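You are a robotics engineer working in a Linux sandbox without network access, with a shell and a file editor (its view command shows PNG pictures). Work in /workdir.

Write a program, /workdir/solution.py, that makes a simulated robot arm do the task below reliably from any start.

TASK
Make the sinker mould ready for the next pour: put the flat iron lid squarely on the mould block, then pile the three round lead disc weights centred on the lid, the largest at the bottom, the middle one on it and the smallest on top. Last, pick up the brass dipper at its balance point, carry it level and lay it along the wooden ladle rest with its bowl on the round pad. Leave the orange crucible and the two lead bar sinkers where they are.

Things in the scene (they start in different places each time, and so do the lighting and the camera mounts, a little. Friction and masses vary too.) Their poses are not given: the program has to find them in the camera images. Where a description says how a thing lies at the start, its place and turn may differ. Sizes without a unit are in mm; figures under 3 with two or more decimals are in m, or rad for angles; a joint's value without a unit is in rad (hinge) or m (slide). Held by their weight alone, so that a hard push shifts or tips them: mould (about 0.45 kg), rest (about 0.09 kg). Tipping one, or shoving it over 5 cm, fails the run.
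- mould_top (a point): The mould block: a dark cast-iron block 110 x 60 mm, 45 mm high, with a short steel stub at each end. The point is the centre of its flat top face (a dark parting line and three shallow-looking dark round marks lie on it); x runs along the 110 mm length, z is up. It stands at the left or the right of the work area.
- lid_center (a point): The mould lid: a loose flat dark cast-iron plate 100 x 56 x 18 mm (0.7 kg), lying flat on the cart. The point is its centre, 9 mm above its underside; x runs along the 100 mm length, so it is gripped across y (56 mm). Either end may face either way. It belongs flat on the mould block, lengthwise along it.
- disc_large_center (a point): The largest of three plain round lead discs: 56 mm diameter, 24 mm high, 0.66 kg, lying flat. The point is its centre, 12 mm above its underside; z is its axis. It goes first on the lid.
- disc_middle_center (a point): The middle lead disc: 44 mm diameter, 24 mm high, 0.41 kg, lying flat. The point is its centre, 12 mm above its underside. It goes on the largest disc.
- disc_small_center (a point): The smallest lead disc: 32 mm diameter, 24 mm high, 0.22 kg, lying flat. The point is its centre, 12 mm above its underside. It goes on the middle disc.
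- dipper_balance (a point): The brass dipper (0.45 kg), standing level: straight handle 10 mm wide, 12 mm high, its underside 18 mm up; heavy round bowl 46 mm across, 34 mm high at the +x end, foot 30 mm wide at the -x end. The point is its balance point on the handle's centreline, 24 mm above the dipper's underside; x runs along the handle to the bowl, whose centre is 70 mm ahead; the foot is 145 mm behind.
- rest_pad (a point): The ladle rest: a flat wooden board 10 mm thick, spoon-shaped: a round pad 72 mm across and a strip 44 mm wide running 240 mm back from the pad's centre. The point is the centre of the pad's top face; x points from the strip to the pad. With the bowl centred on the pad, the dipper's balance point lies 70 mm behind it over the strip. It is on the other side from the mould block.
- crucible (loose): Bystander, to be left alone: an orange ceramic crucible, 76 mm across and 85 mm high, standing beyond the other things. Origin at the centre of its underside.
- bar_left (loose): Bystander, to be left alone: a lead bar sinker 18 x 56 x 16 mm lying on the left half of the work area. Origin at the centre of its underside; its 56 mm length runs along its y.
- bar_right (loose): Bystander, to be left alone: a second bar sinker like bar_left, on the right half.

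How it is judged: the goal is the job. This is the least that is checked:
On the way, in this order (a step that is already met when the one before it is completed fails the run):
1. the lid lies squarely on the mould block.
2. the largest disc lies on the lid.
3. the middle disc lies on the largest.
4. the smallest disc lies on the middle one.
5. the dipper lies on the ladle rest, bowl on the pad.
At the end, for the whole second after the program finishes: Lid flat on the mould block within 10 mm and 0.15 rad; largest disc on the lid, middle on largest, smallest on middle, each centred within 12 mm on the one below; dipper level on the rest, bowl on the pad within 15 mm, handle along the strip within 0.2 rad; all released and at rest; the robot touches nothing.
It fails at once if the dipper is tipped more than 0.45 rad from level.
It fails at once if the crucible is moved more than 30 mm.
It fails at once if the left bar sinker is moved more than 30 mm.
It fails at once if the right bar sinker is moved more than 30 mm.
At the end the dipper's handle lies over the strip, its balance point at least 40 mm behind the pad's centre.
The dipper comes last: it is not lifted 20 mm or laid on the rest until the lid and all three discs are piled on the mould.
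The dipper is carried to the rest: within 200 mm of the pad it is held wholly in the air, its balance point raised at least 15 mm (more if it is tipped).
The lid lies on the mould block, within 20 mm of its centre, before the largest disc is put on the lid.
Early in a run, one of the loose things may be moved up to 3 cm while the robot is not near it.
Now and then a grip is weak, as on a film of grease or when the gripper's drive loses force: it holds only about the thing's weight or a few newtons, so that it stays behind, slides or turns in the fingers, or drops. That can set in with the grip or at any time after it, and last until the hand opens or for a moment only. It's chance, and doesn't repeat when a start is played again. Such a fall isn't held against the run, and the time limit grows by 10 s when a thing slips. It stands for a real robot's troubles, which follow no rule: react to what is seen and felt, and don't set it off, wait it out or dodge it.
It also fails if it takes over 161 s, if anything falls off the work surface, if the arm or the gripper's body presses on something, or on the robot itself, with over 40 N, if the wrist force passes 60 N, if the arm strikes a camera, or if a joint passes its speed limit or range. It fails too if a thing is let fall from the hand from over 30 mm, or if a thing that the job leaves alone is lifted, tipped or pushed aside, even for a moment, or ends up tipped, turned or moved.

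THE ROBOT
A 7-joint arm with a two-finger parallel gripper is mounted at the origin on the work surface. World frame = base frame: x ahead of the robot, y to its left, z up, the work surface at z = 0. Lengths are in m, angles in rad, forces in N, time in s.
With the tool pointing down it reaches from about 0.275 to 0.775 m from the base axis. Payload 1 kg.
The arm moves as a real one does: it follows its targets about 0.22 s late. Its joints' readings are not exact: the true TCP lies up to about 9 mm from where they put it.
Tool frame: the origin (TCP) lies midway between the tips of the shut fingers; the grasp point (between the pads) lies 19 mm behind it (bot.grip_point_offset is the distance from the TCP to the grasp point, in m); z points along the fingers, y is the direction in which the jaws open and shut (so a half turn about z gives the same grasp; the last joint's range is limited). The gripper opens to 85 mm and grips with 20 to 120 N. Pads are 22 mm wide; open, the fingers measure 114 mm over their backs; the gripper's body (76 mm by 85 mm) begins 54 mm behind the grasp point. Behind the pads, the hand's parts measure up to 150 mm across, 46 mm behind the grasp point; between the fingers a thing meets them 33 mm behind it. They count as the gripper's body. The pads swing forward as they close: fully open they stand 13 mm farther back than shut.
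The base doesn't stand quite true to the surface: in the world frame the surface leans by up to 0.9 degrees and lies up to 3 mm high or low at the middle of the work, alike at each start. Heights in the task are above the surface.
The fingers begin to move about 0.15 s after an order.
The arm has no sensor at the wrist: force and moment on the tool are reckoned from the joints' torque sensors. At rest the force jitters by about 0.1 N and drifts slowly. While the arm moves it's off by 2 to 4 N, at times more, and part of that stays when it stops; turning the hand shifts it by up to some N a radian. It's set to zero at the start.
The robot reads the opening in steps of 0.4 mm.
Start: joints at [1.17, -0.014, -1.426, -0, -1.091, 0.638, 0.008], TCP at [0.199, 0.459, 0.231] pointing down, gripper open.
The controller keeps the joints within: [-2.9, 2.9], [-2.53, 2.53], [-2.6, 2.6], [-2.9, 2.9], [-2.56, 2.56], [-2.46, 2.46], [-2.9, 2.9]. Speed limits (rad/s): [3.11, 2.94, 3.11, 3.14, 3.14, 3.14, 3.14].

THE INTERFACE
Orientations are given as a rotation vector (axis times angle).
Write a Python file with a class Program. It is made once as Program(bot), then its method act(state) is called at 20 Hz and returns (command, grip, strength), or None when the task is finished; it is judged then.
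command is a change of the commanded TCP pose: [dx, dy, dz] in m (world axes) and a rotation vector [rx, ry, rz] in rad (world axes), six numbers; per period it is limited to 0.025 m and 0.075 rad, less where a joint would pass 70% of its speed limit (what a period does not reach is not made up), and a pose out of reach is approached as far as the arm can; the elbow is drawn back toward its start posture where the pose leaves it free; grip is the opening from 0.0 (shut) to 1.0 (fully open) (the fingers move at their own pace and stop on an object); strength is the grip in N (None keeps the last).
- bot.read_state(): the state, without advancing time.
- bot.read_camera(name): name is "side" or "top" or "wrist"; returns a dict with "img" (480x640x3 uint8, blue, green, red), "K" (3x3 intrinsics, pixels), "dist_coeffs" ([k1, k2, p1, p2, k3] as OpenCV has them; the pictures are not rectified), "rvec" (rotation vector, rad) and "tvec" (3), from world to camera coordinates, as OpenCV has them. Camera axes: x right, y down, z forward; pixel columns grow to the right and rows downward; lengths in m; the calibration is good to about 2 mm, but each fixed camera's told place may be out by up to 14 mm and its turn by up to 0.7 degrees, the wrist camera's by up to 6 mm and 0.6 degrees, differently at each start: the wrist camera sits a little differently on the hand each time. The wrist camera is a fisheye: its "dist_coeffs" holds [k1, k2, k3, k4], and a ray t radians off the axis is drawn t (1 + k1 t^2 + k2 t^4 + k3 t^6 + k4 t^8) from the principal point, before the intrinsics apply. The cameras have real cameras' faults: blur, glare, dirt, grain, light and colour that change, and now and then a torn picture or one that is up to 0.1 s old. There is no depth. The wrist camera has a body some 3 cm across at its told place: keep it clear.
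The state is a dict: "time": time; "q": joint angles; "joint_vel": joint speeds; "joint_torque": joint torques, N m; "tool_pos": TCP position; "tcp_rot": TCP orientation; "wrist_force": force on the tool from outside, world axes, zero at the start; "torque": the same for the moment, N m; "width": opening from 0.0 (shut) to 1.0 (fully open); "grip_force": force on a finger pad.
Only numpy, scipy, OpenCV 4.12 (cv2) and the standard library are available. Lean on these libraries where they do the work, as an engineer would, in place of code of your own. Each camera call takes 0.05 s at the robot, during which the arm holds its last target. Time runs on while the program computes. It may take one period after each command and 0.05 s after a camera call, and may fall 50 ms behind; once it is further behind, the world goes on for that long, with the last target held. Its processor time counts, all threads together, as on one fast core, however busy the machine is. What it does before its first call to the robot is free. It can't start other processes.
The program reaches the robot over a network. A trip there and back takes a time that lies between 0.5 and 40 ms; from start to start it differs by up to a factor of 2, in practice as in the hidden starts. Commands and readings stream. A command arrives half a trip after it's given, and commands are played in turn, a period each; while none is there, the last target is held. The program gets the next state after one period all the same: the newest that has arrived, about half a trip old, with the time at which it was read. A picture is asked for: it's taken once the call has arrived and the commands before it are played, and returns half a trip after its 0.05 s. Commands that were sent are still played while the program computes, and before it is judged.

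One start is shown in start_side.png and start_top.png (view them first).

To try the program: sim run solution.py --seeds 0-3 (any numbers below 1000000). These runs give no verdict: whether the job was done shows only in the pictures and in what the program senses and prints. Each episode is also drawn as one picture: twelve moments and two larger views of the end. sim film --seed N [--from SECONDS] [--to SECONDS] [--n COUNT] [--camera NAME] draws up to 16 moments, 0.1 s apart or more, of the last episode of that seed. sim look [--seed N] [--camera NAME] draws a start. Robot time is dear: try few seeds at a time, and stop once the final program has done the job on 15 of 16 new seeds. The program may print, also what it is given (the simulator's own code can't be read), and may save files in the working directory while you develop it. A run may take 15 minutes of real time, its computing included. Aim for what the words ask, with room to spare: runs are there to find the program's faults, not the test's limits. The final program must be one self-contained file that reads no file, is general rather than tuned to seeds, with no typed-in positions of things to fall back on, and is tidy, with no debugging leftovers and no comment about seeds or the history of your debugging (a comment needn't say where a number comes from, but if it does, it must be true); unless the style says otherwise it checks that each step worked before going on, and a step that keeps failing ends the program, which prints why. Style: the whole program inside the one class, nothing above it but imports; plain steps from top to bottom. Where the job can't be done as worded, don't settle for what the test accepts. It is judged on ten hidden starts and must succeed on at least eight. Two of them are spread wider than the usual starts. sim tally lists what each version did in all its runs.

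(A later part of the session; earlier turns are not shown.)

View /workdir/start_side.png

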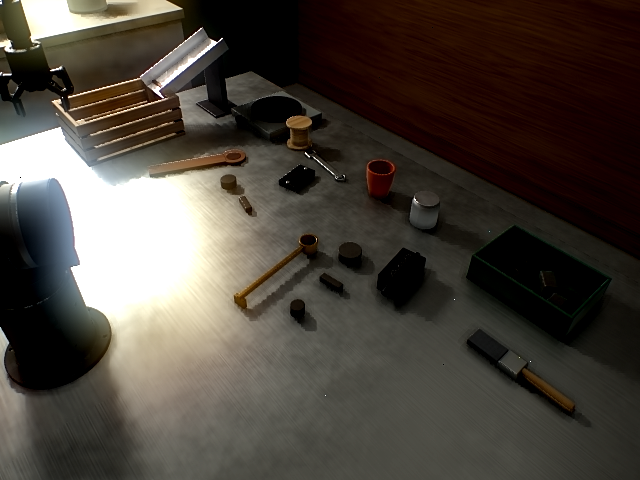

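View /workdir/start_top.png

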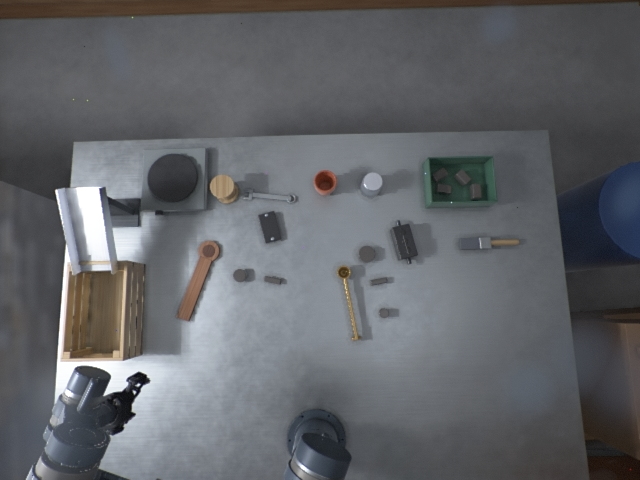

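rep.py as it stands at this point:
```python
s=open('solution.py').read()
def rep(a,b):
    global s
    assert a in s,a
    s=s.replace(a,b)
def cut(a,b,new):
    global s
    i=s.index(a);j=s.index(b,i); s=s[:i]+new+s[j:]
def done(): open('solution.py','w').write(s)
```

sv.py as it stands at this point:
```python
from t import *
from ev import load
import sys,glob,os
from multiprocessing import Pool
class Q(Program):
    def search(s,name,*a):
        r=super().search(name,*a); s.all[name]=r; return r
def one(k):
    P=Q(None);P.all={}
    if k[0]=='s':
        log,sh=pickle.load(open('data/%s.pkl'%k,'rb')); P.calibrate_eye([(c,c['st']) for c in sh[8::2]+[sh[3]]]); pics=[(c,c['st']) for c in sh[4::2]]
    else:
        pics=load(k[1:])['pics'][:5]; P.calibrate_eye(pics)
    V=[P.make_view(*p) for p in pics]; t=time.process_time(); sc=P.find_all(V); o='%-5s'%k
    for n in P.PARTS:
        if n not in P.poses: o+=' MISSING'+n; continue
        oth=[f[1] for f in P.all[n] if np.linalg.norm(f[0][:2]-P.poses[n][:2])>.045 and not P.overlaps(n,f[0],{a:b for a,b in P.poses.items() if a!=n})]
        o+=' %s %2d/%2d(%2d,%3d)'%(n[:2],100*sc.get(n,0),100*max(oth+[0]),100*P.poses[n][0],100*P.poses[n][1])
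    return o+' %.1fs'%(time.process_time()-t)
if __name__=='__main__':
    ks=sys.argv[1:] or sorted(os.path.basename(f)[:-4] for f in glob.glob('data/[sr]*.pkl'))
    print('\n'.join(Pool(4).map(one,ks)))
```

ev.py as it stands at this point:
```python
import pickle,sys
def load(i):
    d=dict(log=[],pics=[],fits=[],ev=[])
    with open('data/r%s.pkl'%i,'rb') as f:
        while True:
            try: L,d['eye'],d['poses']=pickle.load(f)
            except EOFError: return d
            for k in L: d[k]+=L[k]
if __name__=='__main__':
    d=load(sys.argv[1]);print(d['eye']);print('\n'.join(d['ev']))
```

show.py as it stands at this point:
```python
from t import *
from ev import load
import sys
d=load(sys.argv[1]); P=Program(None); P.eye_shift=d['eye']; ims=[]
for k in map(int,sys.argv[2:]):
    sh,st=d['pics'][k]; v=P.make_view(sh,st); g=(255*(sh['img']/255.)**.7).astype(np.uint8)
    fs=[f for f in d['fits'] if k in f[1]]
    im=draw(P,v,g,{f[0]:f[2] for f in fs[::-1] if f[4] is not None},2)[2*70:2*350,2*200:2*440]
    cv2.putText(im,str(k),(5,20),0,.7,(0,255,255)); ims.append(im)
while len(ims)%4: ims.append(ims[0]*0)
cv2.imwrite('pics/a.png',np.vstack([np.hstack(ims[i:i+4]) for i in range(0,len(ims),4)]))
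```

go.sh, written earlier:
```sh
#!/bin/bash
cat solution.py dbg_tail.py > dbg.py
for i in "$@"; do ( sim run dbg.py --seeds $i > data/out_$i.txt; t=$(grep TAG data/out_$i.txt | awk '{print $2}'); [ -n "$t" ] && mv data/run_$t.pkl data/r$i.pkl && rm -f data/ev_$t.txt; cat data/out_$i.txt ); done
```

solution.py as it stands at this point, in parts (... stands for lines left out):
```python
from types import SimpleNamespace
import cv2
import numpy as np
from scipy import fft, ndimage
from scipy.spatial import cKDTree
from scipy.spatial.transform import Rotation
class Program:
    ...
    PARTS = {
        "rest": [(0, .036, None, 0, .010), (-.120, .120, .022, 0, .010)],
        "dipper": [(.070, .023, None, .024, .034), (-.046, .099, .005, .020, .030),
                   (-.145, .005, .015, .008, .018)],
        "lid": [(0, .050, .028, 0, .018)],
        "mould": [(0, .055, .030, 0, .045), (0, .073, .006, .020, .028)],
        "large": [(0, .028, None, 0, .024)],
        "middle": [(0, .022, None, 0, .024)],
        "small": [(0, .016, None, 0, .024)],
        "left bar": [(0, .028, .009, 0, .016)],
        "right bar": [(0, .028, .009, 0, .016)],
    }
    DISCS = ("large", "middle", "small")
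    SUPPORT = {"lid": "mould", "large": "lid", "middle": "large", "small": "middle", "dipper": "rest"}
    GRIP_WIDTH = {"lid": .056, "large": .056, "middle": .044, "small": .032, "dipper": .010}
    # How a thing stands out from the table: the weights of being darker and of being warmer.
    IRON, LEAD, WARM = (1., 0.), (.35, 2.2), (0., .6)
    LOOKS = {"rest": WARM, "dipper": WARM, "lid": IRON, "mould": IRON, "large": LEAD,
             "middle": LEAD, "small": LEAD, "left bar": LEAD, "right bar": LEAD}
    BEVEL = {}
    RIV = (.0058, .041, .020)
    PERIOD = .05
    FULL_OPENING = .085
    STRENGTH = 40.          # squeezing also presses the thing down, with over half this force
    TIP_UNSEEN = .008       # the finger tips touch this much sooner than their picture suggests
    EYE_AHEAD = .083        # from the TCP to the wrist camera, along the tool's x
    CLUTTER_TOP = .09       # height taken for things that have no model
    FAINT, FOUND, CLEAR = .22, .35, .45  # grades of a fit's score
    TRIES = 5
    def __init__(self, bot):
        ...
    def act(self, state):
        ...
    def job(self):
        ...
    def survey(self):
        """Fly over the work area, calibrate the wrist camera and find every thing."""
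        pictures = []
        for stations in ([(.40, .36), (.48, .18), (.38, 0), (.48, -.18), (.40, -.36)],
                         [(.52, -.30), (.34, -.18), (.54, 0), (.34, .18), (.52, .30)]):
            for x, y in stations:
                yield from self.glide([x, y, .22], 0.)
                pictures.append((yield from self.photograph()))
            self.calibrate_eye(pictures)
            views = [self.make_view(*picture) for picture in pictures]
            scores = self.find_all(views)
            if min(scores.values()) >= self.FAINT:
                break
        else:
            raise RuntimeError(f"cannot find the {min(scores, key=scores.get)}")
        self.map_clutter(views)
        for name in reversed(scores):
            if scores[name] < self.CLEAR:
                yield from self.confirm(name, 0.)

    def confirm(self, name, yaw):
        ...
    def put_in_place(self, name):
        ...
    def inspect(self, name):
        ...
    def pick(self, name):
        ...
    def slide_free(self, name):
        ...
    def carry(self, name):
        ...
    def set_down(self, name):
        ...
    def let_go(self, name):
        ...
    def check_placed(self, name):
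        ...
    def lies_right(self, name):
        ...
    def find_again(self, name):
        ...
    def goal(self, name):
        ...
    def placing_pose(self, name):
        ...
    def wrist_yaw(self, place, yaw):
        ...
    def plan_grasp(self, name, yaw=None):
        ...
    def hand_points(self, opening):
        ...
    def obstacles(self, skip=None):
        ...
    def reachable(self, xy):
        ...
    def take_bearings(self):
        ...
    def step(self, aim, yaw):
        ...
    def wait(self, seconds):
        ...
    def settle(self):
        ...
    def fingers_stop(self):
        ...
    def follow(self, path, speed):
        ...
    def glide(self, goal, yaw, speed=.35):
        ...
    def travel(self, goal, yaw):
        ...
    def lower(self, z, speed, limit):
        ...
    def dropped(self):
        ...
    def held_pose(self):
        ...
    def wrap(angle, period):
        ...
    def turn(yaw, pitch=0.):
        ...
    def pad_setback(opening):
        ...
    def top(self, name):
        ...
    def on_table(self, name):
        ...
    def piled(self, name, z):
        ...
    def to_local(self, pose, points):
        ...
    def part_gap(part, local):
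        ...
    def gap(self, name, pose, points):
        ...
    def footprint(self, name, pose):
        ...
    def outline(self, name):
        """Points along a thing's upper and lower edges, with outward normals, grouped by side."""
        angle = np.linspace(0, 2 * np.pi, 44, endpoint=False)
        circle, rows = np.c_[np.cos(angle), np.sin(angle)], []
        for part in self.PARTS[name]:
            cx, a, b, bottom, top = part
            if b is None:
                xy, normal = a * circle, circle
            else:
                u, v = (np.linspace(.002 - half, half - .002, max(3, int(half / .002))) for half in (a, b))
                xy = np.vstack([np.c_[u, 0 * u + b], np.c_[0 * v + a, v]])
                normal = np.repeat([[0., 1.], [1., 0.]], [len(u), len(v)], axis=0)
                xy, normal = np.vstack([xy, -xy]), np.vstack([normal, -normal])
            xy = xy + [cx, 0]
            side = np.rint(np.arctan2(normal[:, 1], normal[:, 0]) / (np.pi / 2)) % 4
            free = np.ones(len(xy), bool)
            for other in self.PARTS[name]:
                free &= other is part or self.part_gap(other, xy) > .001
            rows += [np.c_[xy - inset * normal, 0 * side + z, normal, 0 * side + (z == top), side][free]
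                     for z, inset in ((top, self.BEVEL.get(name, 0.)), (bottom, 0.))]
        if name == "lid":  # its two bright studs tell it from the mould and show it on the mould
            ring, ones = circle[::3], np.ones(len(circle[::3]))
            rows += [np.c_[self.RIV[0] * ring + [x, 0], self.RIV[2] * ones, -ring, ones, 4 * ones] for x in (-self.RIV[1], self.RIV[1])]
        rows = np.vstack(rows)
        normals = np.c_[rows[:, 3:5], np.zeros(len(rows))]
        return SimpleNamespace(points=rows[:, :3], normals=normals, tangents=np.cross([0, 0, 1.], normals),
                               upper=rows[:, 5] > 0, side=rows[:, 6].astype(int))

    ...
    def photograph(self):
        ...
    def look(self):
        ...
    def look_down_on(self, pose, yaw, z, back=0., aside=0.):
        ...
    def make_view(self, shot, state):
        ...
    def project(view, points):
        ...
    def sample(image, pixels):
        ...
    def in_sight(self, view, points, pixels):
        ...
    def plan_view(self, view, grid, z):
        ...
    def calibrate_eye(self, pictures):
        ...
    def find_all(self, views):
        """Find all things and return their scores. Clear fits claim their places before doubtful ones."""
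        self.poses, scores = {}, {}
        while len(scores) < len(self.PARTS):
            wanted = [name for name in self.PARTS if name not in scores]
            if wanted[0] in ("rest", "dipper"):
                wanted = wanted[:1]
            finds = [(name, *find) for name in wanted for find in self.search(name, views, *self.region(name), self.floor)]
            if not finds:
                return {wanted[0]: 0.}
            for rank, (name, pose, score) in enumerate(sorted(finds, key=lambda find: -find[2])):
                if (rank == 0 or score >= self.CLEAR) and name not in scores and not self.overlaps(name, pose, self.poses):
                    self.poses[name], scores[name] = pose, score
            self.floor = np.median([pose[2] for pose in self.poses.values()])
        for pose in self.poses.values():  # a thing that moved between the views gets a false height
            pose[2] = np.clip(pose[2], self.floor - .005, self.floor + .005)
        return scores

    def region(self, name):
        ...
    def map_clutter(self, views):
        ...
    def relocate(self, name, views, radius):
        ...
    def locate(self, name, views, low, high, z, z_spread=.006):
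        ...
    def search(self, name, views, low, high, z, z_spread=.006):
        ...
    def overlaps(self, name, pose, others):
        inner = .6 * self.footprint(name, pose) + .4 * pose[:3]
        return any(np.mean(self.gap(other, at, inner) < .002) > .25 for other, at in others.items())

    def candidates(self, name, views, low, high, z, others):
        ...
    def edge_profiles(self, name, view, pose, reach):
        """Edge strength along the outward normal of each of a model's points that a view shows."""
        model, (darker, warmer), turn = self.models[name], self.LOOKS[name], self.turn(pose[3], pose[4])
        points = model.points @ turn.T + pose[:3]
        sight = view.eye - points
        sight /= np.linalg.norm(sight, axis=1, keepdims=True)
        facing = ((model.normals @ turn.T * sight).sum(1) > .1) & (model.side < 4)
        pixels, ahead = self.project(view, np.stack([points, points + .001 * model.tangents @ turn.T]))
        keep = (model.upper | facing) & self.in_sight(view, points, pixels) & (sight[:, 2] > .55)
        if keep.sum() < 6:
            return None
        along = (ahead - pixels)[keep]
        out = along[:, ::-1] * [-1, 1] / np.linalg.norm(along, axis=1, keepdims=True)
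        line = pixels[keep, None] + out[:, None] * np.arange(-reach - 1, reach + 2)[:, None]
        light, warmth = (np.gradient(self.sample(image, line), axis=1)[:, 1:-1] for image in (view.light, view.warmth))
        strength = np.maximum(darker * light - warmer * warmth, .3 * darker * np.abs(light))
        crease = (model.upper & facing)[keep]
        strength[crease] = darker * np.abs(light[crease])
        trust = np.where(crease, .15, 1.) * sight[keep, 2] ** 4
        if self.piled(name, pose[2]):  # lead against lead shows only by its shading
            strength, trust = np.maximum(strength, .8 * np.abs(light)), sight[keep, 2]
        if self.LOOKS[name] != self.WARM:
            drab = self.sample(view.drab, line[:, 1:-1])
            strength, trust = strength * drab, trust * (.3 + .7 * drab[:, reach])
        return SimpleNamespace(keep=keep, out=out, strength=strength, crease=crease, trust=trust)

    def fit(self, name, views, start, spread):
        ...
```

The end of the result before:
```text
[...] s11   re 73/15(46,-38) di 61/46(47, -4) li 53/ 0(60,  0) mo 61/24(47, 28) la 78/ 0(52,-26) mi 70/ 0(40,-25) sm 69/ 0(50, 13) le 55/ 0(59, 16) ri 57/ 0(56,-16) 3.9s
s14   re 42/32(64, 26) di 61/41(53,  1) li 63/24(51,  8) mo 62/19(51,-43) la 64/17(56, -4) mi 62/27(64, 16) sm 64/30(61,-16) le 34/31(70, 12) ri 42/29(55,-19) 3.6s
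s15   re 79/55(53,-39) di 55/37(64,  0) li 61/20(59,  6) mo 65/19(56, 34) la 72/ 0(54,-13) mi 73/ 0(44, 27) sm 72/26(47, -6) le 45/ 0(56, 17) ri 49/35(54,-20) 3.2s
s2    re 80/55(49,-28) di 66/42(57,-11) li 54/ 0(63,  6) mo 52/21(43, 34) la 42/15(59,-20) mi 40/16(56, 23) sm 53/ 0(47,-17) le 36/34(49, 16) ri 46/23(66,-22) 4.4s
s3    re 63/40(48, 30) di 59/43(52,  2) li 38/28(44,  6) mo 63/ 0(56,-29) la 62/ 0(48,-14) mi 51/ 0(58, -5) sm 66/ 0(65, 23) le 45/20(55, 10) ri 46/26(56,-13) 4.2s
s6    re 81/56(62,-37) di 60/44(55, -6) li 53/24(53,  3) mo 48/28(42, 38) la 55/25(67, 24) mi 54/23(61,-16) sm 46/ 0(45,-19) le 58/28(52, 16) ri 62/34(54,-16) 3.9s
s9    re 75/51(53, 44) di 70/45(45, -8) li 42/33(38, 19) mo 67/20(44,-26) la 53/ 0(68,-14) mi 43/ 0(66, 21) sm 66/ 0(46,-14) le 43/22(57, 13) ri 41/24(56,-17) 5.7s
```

```bash
cd /workdir; python3 - <<'E'
from rep import *
rep('    BEVEL = {}\n    RIV = (.0058, .041, .020)\n','''    # How far inside its true outline a thing's upper edge shows: bevels shrink it, strong colour bleeds out.
    INSET = {"rest": -.001, "dipper": -.001, "large": .0005, "middle": .0005, "small": .0005}
''')
rep('self.BEVEL','self.INSET')
rep('self.RIV[0] * ring + [x, 0], self.RIV[2] * ones','.0058 * ring + [x, 0], .020 * ones')
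rep('(-self.RIV[1], self.RIV[1])','(-.042, .042)')
rep("        self.map_clutter(views)\n","")
rep('''            self.floor = np.median([pose[2] for pose in self.poses.values()])
''','''            self.floor = np.median([pose[2] for pose in self.poses.values()])
            if wanted == ["dipper"]:
                self.map_clutter(views)
''')
rep("self.poses, scores = {}, {}","self.poses, self.clutter, scores = {}, None, {}")
rep('''        inner = .6 *''','''        if self.clutter is not None and self.clutter.query(pose[:2])[0] < .008:
            return True
        inner = .6 *''')
rep("(.3 + .7 * drab","(.5 + .5 * drab")
done()
E
python3 sv.py s14 r3 s2 rc10; ./go.sh 3; python3 ev.py 3
```

```text
s14   re 42/32(64, 26) di 62/42(53,  1) li 62/25(51,  8) mo 65/19(51,-43) la 66/ 0(56, -4) mi 63/24(64, 16) sm 64/ 0(61,-16) le 33/32(55, 16) ri 38/29(55,-19) 3.7s
r3    re 63/44(48, 30) di 59/45(52,  2) li 30/ 0(44,  6) mo 66/20(56,-29) la 60/ 0(48,-14) mi 53/ 0(58, -5) sm 62/ 0(65, 23) le 52/ 0(55, 10) ri 49/26(56,-13) 4.2s
s2    re 83/57(49,-28) di 68/44(57,-11) li 54/ 0(63,  6) mo 52/21(43, 34) la 42/12(59,-20) mi 39/13(56, 23) sm 53/ 0(47,-17) le 36/34(49, 16) ri 46/24(66,-22) 4.4s
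rc10  re 78/56(54,-25) di 32/25(62,  9) li 63/ 0(53, -9) mo 61/ 0(63, 33) la 67/ 0(61, 18) mi 57/ 0(66,-20) sm 65/ 0(40, 14) le 51/ 0(52, 13) ri 60/36(42,-11) 3.9s
seed 3: ran (123.36 s, 2.3 s of it while the program computed)
  peaks (forces smoothed over 0.04 s; joint_speed as a share of its limit): {'wrist_N': 34.55, 'joint_speed': 0.42}
  printed:
    TAG fcb0ce
    105.0 s: the dipper slipped from the fingers
    Done at 122.0 s
seed 3 drawn, picture: /workdir/pics/film_15_3.png
1 run
[ 0.00133333 -0.00133333 -0.00173333]
9.26 locate rest [0, 1, 2, 3, 4] [ 0.4866  0.3047  0.0053 -0.2836] 0.64 [0.45, 0.21, 0.18]
9.26 locate dipper [0, 1, 2, 3, 4] [0.5273 0.0256 0.005  0.0892] 0.59 [0.45, 0.44, 0.32]
9.26 locate lid [0, 1, 2, 3, 4] [ 0.5568 -0.2888  0.0071  0.0818] 0.34 [0.33, 0.31, 0.29]
9.26 locate mould [0, 1, 2, 3, 4] [ 0.5635 -0.2904 -0.0002  0.0728] 0.67 [0.23, 0.21, 0.21]
9.26 locate large [0, 1, 2, 3, 4] [ 0.4864 -0.1472  0.002  -0.0002] 0.61 [0.26, 0.2, 0.19]
9.26 locate middle [0, 1, 2, 3, 4] [ 0.5856 -0.0534  0.0027 -0.0002] 0.53 [0.35, 0.24, 0.21]
9.26 locate small [0, 1, 2, 3, 4] [ 0.6567  0.2341  0.0041 -0.0001] 0.63 [0.34, 0.31, 0.28]
9.26 locate left bar [0, 1, 2, 3, 4] [ 0.5596  0.106   0.0008 -1.4794] 0.52 [0.37, 0.25, 0.22]
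9.26 locate right bar [0, 1, 2, 3, 4] [ 0.5682 -0.1314 -0.001  -1.3032] 0.5 [0.26, 0.25, 0.25]
9.26 locate lid [0, 1, 2, 3, 4] [0.4431 0.0681 0.0046 0.8685] 0.31 [0.31]
13.27 fit lid [5] [0.4437 0.069  0.0039 0.8752] d [ 0.0006  0.0009 -0.0007  0.0068] 0.52
13.27 locate lid [5] [0.4437 0.0691 0.0039 0.8755] 0.52 [0.16, 0.11]
13.27 grasp lid [0.4514 0.0782 0.0042] 0.88 0.072
15.22 fit lid [6] [0.4431 0.068  0.003  0.8767] d [-0.0007 -0.001  -0.0009  0.0015] 0.51
15.22 locate lid [6] [0.4431 0.068  0.003  0.8769] 0.51 [0.16, 0.14, 0.14]
15.22 fit dipper [6] [0.5276 0.0258 0.0041 0.0951] d [ 0.0003  0.0001 -0.0009  0.0059] 0.58
15.22 grasp lid [0.4507 0.0772 0.0032] 0.88 0.072
16.77 fit lid [6, 7] [0.443  0.0679 0.0022 0.8786] d [-0.0001 -0.0001 -0.0009  0.0019] 0.49
16.77 grasp lid [0.4507 0.0772 0.0024] 0.88 0.072
19.12 lower to 0.0024 False [0.4506 0.0773 0.0026] [ 1.4 -1.2 -1.3]
19.82 fingers 54.7 mm 43.5 N [-1.1 -1.  26.7]
24.52 fit mould [8] [ 0.5643 -0.2908 -0.0011  0.0651] d [ 0.0008 -0.0004 -0.0009 -0.0077] 0.54
24.52 locate mould [8] [ 0.5643 -0.2908 -0.0011  0.065 ] 0.54 [0.17, 0.16, 0.14]
28.23 lower to 0.0484 False [ 0.5767 -0.2902  0.0486] [-0.4 -4.4 -9.9]
29.12 lower to 0.0354 True [ 0.5769 -0.2903  0.0449] [ 0.  -2.2 -3.8]
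29.88 fingers 75.8 mm 0.0 N [ 0.8 -2.7 -2.1]
32.73 fit lid [9, 10] [ 0.5663 -0.2909  0.0457  0.064 ] d [ 0.0018  0.0002  0.0014 -0.0011] 0.53
32.73 locate lid [9, 10] [ 0.5663 -0.2909  0.0458  0.064 ] 0.53 [0.29, 0.24, 0.17]
32.73 PLACED lid True [ 0.002  -0.0001  0.0018 -0.0011]
32.73 grasp large [ 0.4864 -0.1472  0.0037] -0.0 0.08
34.28 fit large [11] [ 0.4866 -0.1468  0.0024 -0.0002] d [0.0003 0.0004 0.0004 0.    ] 0.73
34.28 fit right bar [11] [ 0.5691 -0.1326 -0.001  -1.303 ] d [ 0.0009 -0.0012 -0.      0.0002] 0.27
34.28 locate right bar [11] [ 0.5699 -0.1329 -0.001  -1.3022] 0.26 [0.25, 0.24, 0.11]
34.28 grasp large [ 0.4866 -0.1468  0.0041] -0.0 0.08
35.89 fit large [11, 12] [ 0.4866 -0.1467  0.003  -0.0002] d [-0.      0.0001  0.0006  0.    ] 0.66
35.89 grasp large [ 0.4866 -0.1467  0.0047] -0.0 0.08
38.39 lower to 0.0047 False [ 0.4865 -0.1469  0.0049] [ 0.4 -3.7 -1.3]
39.24 fingers 54.3 mm 40.4 N [-3.1 -5.6 29.1]
41.69 fit lid [13] [ 0.5654 -0.2916  0.0458  0.0654] d [-0.0009 -0.0006  0.0001  0.0014] 0.51
41.69 locate lid [13] [ 0.5654 -0.2916  0.0458  0.0654] 0.51 [0.3, 0.21, 0.17]
45.24 lower to 0.0698 False [ 0.566  -0.2915  0.0701] [-0.9 -2.3 -9.1]
45.99 lower to 0.0568 True [ 0.5662 -0.2915  0.0673] [-2.  -0.9 -4.6]
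46.74 fingers 75.8 mm 0.0 N [-0.5 -1.9 -2.5]
49.65 fit large [14, 15] [ 0.5666 -0.2921  0.0639  0.0654] d [ 0.0005 -0.0003  0.0001  0.0002] 0.52
49.65 locate large [14, 15] [ 0.5666 -0.292   0.0639  0.0012] 0.55 [0.54, 0.5, 0.49]
49.65 PLACED large True [ 0.0012 -0.0005  0.0001 -0.    ]
49.65 grasp middle [ 0.5856 -0.0534  0.0066] 0.75 0.068
51.54 fit middle [16] [ 0.5854 -0.0542  0.0029 -0.0002] d [-0.0001 -0.0008  0.0002  0.    ] 0.5
51.54 locate middle [16] [ 0.5855 -0.0542  0.0029  0.0001] 0.5 [0.19, 0.16, 0.04]
51.54 fit dipper [16] [0.5288 0.0114 0.0033 0.2121] d [ 0.0012 -0.0143 -0.0007  0.117 ] 0.44
51.54 locate dipper [16] [0.5357 0.0133 0.0027 0.223 ] 0.58 [0.2, 0.05]
51.54 fit right bar [16] [ 0.5706 -0.1314 -0.0008 -1.1927] d [0.0024 0.     0.0002 0.1105] 0.53
51.54 locate right bar [16] [ 0.5707 -0.1313 -0.0008 -1.1487] 0.56 [0.18]
51.54 grasp middle [ 0.5854 -0.0542  0.0068] 0.37 0.068
53.18 fit middle [16, 17] [ 0.5858 -0.0534  0.0024 -0.0002] d [ 0.0004  0.0008 -0.0005 -0.    ] 0.47
53.18 grasp middle [ 0.5858 -0.0534  0.0063] 0.38 0.06
55.93 lower to 0.0063 False [ 0.5857 -0.0533  0.0065] [-1.  -2.8  0.1]
56.63 fingers 42.2 mm 40.8 N [-2.8 -6.2 18.7]
59.68 fit lid [18] [ 0.5652 -0.2912  0.0455  0.0682] d [-0.0002  0.0004 -0.0003  0.0028] 0.45
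59.68 locate lid [18] [ 0.5362 -0.3336  0.046  -1.2571] 0.17 [0.15, 0.15, 0.12]
63.23 lower to 0.0959 False [ 0.5654 -0.2917  0.0961] [-1.3 -2.4 -3.8]
64.33 lower to 0.0829 True [ 0.5656 -0.2918  0.0913] [-1.9 -1.5  1. ]
65.08 fingers 64.1 mm 0.0 N [-1.6 -2.6 -0.4]
68.04 fit middle [19, 20] [ 0.5655 -0.2917  0.0878 -0.3076] d [ 0.0002  0.0002 -0.     -0.0001] 0.53
68.04 locate middle [19, 20] [ 0.5655 -0.2917  0.0878 -0.0006] 0.55 [0.52, 0.51, 0.5]
68.04 PLACED middle True [ 0.0003 -0.0005 -0.     -0.3757]
68.04 grasp small [0.6567 0.2341 0.0094] 0.0 0.056
70.69 fit small [21] [ 0.6558  0.2335  0.0044 -0.0001] d [-0.0009 -0.0006  0.0003  0.    ] 0.58
70.69 grasp small [0.6558 0.2335 0.0097] 0.0 0.056
72.24 fit small [21, 22] [ 0.6558  0.2336  0.0077 -0.0001] d [-0.      0.0001  0.0033  0.    ] 0.49
72.24 grasp small [0.6558 0.2336 0.013 ] 0.0 0.056
74.89 lower to 0.0130 False [0.6558 0.2335 0.0132] [-0.  -3.4 -0.3]
75.74 fingers 30.2 mm 39.7 N [-0.6 -3.3 12.3]
80.00 fit lid [23] [ 0.5651 -0.2914  0.0454  0.0654] d [-0.0001 -0.0001 -0.0001 -0.0028] 0.5
80.00 locate lid [23] [ 0.5351 -0.334   0.0454 -1.2819] 0.17 [0.14, 0.13]
83.50 lower to 0.1212 False [ 0.5655 -0.2917  0.1215] [-0.5 -2.4 -4.5]
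84.30 lower to 0.1082 True [ 0.5656 -0.2917  0.1184] [-1.4 -1.   0.6]
85.05 fingers 52.1 mm 0.0 N [-0.6 -1.7 -1.6]
88.00 fit small [24, 25] [ 0.5646 -0.2914  0.1119  0.0652] d [-0.0008  0.0004  0.      0.0001] 0.54
88.00 locate small [24, 25] [ 0.5654 -0.2947  0.1119  0.0005] 0.57 [0.55, 0.54, 0.51]
88.00 PLACED small True [-0.0005 -0.0001  0.     -0.0002]
90.96 fit rest [26] [ 0.4877  0.3051  0.0057 -0.2788] d [0.001  0.0004 0.0004 0.0049] 0.78
92.21 fit rest [26, 27] [ 0.4878  0.3051  0.0072 -0.2797] d [ 0.0001  0.0001  0.0014 -0.0009] 0.83
92.21 grasp dipper [0.5357 0.0133 0.015 ] 0.22 0.034
94.47 fit dipper [28] [0.537  0.0126 0.0024 0.2189] d [ 0.0013 -0.0007 -0.0003 -0.0041] 0.55
94.47 locate dipper [28] [0.537  0.0126 0.0023 0.219 ] 0.54 [0.18]
94.47 fit left bar [28] [ 0.5583  0.1066  0.001  -1.4949] d [-0.0013  0.0007  0.0002 -0.0155] 0.54
94.47 locate left bar [28] [ 0.5581  0.1066  0.001  -1.503 ] 0.54 [0.12, 0.04]
94.47 grasp dipper [0.537  0.0126 0.0147] 0.22 0.034
96.15 fit dipper [28, 29] [0.5363 0.0125 0.0036 0.2181] d [-0.0008 -0.0001  0.0012 -0.0008] 0.57
96.15 grasp dipper [0.5363 0.0125 0.0159] 0.22 0.034
99.30 lower to 0.0159 False [0.5362 0.0125 0.0161] [ 1.2 -2.4 -2. ]
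100.15 fingers 9.1 mm 42.3 N [ 0.5 -2.9  2.1]
105.01 locate dipper [30, 31] [0.532  0.0119 0.0028 0.2164] 0.64 [0.51, 0.49, 0.34]
105.01 locate dipper [30, 31] [ 0.4267  0.2924  0.0178 -0.2586] 0.21 [0.17, 0.12, 0.12]
105.01 grasp dipper [0.532  0.0119 0.0151] 0.22 0.034
106.74 fit dipper [32] [0.5337 0.0127 0.0024 0.2164] d [ 0.0017  0.0007 -0.0004  0.    ] 0.56
106.74 fit left bar [32] [ 0.5575  0.1074  0.001  -1.5254] d [-0.0008  0.0008  0.     -0.0306] 0.51
106.74 locate left bar [32] [ 0.5579  0.1073  0.0011 -1.5103] 0.5 [0.35, 0.1]
106.74 grasp dipper [0.5337 0.0127 0.0147] 0.22 0.034
108.29 fit dipper [32, 33] [0.5333 0.0123 0.0035 0.2143] d [-0.0004 -0.0003  0.0011 -0.0021] 0.57
108.29 grasp dipper [0.5333 0.0123 0.0158] 0.21 0.034
111.44 lower to 0.0158 False [0.5332 0.0123 0.0161] [ 0.4 -3.1 -2.9]
112.29 fingers 9.1 mm 42.9 N [-1.  -3.   6.9]
117.34 lower to 0.0336 False [0.4207 0.3244 0.0339] [ 0.5 -2.2 -4.5]
118.39 lower to 0.0206 True [0.4207 0.3244 0.0291] [ 0.1 -5.   4.1]
119.14 fingers 30.2 mm 0.0 N [ 0.4 -2.8 -0.2]
122.05 fit dipper [34, 35] [ 0.4212  0.3249  0.0172 -0.288 ] d [ 0.0007  0.0004  0.     -0.0083] 0.49
122.05 locate dipper [34, 35] [ 0.4213  0.3249  0.0172 -0.2882] 0.49 [0.11]
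122.05 PLACED dipper True [ 0.0007  0.0004  0.     -0.0083]
```

```bash
cd /workdir; sim film --seed 3 --from 19 --to 22.3 --n 12 --camera wrist; python3 -c "
from ev import *
import numpy as np
np.set_printoptions(precision=4,suppress=True,linewidth=150)
d=load('3')
for st,a,y,o,h in d['log']:
  if 19<st['time']<22 or 99.6<st['time']<101.6: print('%.2f'%st['time'],a,st['tool_pos'],st['wrist_force'].round(1),'%.1f %.1f'%(st['width']*85,st['grip_force']))" | awk 'NR%2'
```

View /workdir/pics/film_15_3.png

```text
picture: /workdir/pics/part_3_3.png
19.02 [0.4507 0.0772 0.0024] [0.4507 0.0773 0.0032] [ 1.8 -1.7 -1.4] 72.0 0.0
19.12 [0.4507 0.0772 0.0024] [0.4506 0.0773 0.0026] [ 1.4 -1.2 -1.3] 72.0 0.0
19.23 [0.4507 0.0772 0.0024] [0.4507 0.0773 0.0025] [ 1.2 -1.5 -1.4] 72.0 0.0
19.32 [0.4507 0.0772 0.0024] [0.4508 0.0773 0.0024] [ 1.4 -1.6 -1.1] 72.0 0.0
19.43 [0.4507 0.0772 0.0024] [0.4508 0.0773 0.0024] [ 1.3 -1.6 -0.9] 72.0 0.0
19.52 [0.4507 0.0772 0.0024] [0.4509 0.0773 0.0024] [ 1.4 -1.7 -1.2] 72.0 0.0
19.62 [0.4507 0.0772 0.0024] [0.4508 0.0773 0.0024] [ 1.4 -1.7 -1.3] 61.5 0.0
19.73 [0.4507 0.0772 0.0024] [0.4511 0.0773 0.0026] [-1.2 -0.8 26.9] 54.7 43.6
19.82 [0.4508 0.0775 0.0024] [0.4512 0.0773 0.0026] [-1.1 -1.  26.7] 54.7 43.5
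19.93 [0.4512 0.0789 0.0024] [0.4511 0.0773 0.0026] [-1.1 -1.  26.9] 54.7 43.5
20.02 [0.4519 0.0815 0.0024] [0.4512 0.0774 0.0026] [-0.8 -2.8 26.8] 54.7 43.5
20.12 [0.4527 0.0844 0.0024] [0.4512 0.0775 0.0026] [ 0.7 -7.2 25.1] 54.7 43.4
20.23 [0.4535 0.0873 0.0024] [0.4513 0.0781 0.0026] [ -1.4 -10.5  30.6] 54.7 43.9
20.32 [0.4543 0.0902 0.0024] [0.4519 0.0804 0.0026] [ -2.4 -10.2  30.2] 54.7 44.0
20.43 [0.4551 0.0931 0.0024] [0.4526 0.0831 0.0026] [-3.  -9.7 30. ] 54.7 44.0
20.52 [0.4557 0.0953 0.0024] [0.4534 0.0859 0.0027] [-2.6 -9.9 30. ] 54.7 44.1
20.62 [0.456  0.0964 0.0024] [0.4542 0.0887 0.0027] [ -2.  -10.6  30.3] 54.7 44.1
20.73 [0.456  0.0965 0.0024] [0.455  0.0912 0.0027] [ -2.7 -10.1  31.6] 54.7 44.1
20.82 [0.456  0.0965 0.0024] [0.4555 0.0929 0.0028] [ -3.  -10.1  30.9] 54.7 44.1
20.93 [0.456  0.0965 0.0034] [0.4557 0.0938 0.0028] [ -2.  -10.5  31.1] 54.7 44.1
21.02 [0.456  0.0965 0.0084] [0.4558 0.0942 0.0028] [ -2.1 -10.   29.8] 54.7 44.1
21.12 [0.456  0.0965 0.0174] [0.4558 0.0944 0.0028] [-0.5 -8.6 21.2] 54.7 43.0
21.23 [0.456  0.0965 0.0264] [0.4558 0.0946 0.0029] [ 2.1 -3.3  0.1] 54.7 41.7
21.32 [0.456  0.0965 0.0314] [0.4524 0.0942 0.0047] [  0.8  -1.  -12.5] 54.7 44.3
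21.43 [0.456  0.0965 0.0324] [0.4515 0.0942 0.013 ] [  0.3  -2.4 -12.3] 54.7 44.4
21.52 [0.456  0.0965 0.0345] [0.4552 0.0952 0.0232] [  0.7  -1.7 -10.7] 54.7 44.5
21.62 [0.4559 0.0944 0.0402] [0.457  0.0962 0.0293] [  0.1  -1.7 -10.9] 54.7 44.4
21.73 [0.4555 0.0866 0.0466] [0.4562 0.0962 0.0321] [  0.7  -1.4 -11.1] 54.7 44.4
21.82 [0.4548 0.0725 0.0524] [0.4549 0.0959 0.0358] [  0.2  -0.1 -10.8] 54.7 44.4
21.93 [0.4538 0.0527 0.0545] [0.455  0.0917 0.0416] [  0.1   0.4 -10.9] 54.7 44.4
99.65 [0.5363 0.0125 0.0159] [0.5364 0.0125 0.0159] [ 0.7 -2.  -1.9] 34.0 0.0
99.75 [0.5363 0.0125 0.0159] [0.5364 0.0125 0.0159] [ 0.8 -2.1 -1.9] 30.6 0.0
99.85 [0.5363 0.0125 0.0159] [0.5364 0.0125 0.0159] [ 0.9 -2.3 -1.9] 15.8 0.0
99.95 [0.5363 0.0125 0.0159] [0.5365 0.0125 0.016 ] [-0.3 -3.1  8.3] 9.1 43.0
100.05 [0.5363 0.0125 0.0159] [0.5365 0.0125 0.0159] [-0.3 -3.2  8.2] 9.1 42.9
100.15 [0.5363 0.0125 0.0169] [0.5366 0.0125 0.0159] [ 0.5 -2.9  2.1] 9.1 42.3
100.25 [0.5363 0.0125 0.0219] [0.5366 0.0125 0.0159] [ 0.5 -2.6  2.4] 9.1 42.3
100.35 [0.5363 0.0125 0.0309] [0.5365 0.0125 0.0159] [ 0.5 -2.9  2.1] 9.1 42.3
100.45 [0.5363 0.0125 0.0399] [0.5364 0.0125 0.0159] [ 2.3 -2.  -3.5] 9.1 41.6
100.55 [0.5363 0.0125 0.0449] [0.5316 0.0124 0.0186] [-0.7 -1.8 -7.3] 8.7 38.9
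100.65 [0.5363 0.0125 0.0459] [0.5327 0.0124 0.0279] [-0.5 -2.1 -7.5] 8.3 38.9
100.75 [0.5361 0.013  0.0459] [0.5363 0.0125 0.0382] [ 0.6 -1.9 -2.7] 0.4 0.0
100.85 [0.5361 0.013  0.0459] [0.5378 0.0125 0.0439] [ 0.6 -2.3 -2.3] 0.0 0.0
100.95 [0.5361 0.013  0.0459] [0.5369 0.0127 0.0451] [ 0.3 -3.4 -2.5] 0.0 0.0
101.05 [0.5361 0.013  0.0467] [0.5363 0.0129 0.0451] [ 0.1 -3.4 -3. ] 0.0 0.0
101.15 [0.5361 0.013  0.0542] [0.536  0.013  0.0452] [ 0.7 -3.1 -2.9] 0.0 0.0
101.25 [0.5361 0.013  0.0717] [0.5354 0.013  0.0459] [ 0.3 -2.3 -3.2] 3.4 0.0
101.35 [0.5361 0.013  0.0992] [0.5348 0.0129 0.0503] [ 0.8 -2.5 -2.8] 18.1 0.0
101.45 [0.5361 0.013  0.1303] [0.5346 0.0129 0.0622] [-0.3 -2.6 -3.5] 33.2 0.0
101.55 [0.5361 0.013  0.1532] [0.5354 0.013  0.0831] [-0.7 -2.1 -3.7] 47.9 0.0
```

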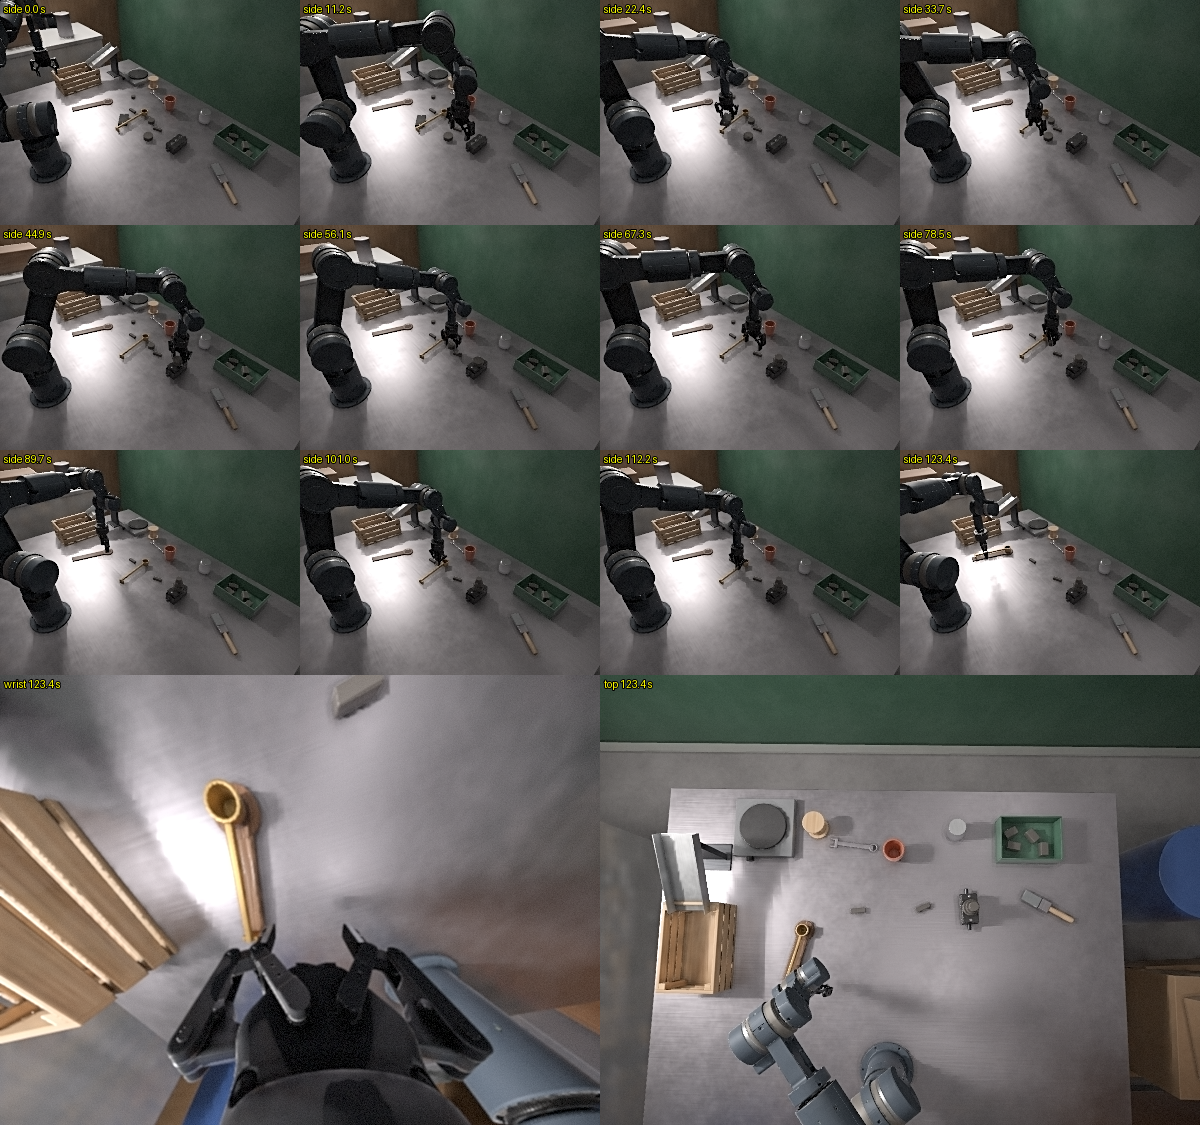

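View /workdir/pics/part_3_3.png

```bash
cd /workdir; python3 show.py 3 6 7 11 16 17 21 22 24 25 29 34 35
```

View /workdir/pics/a.png

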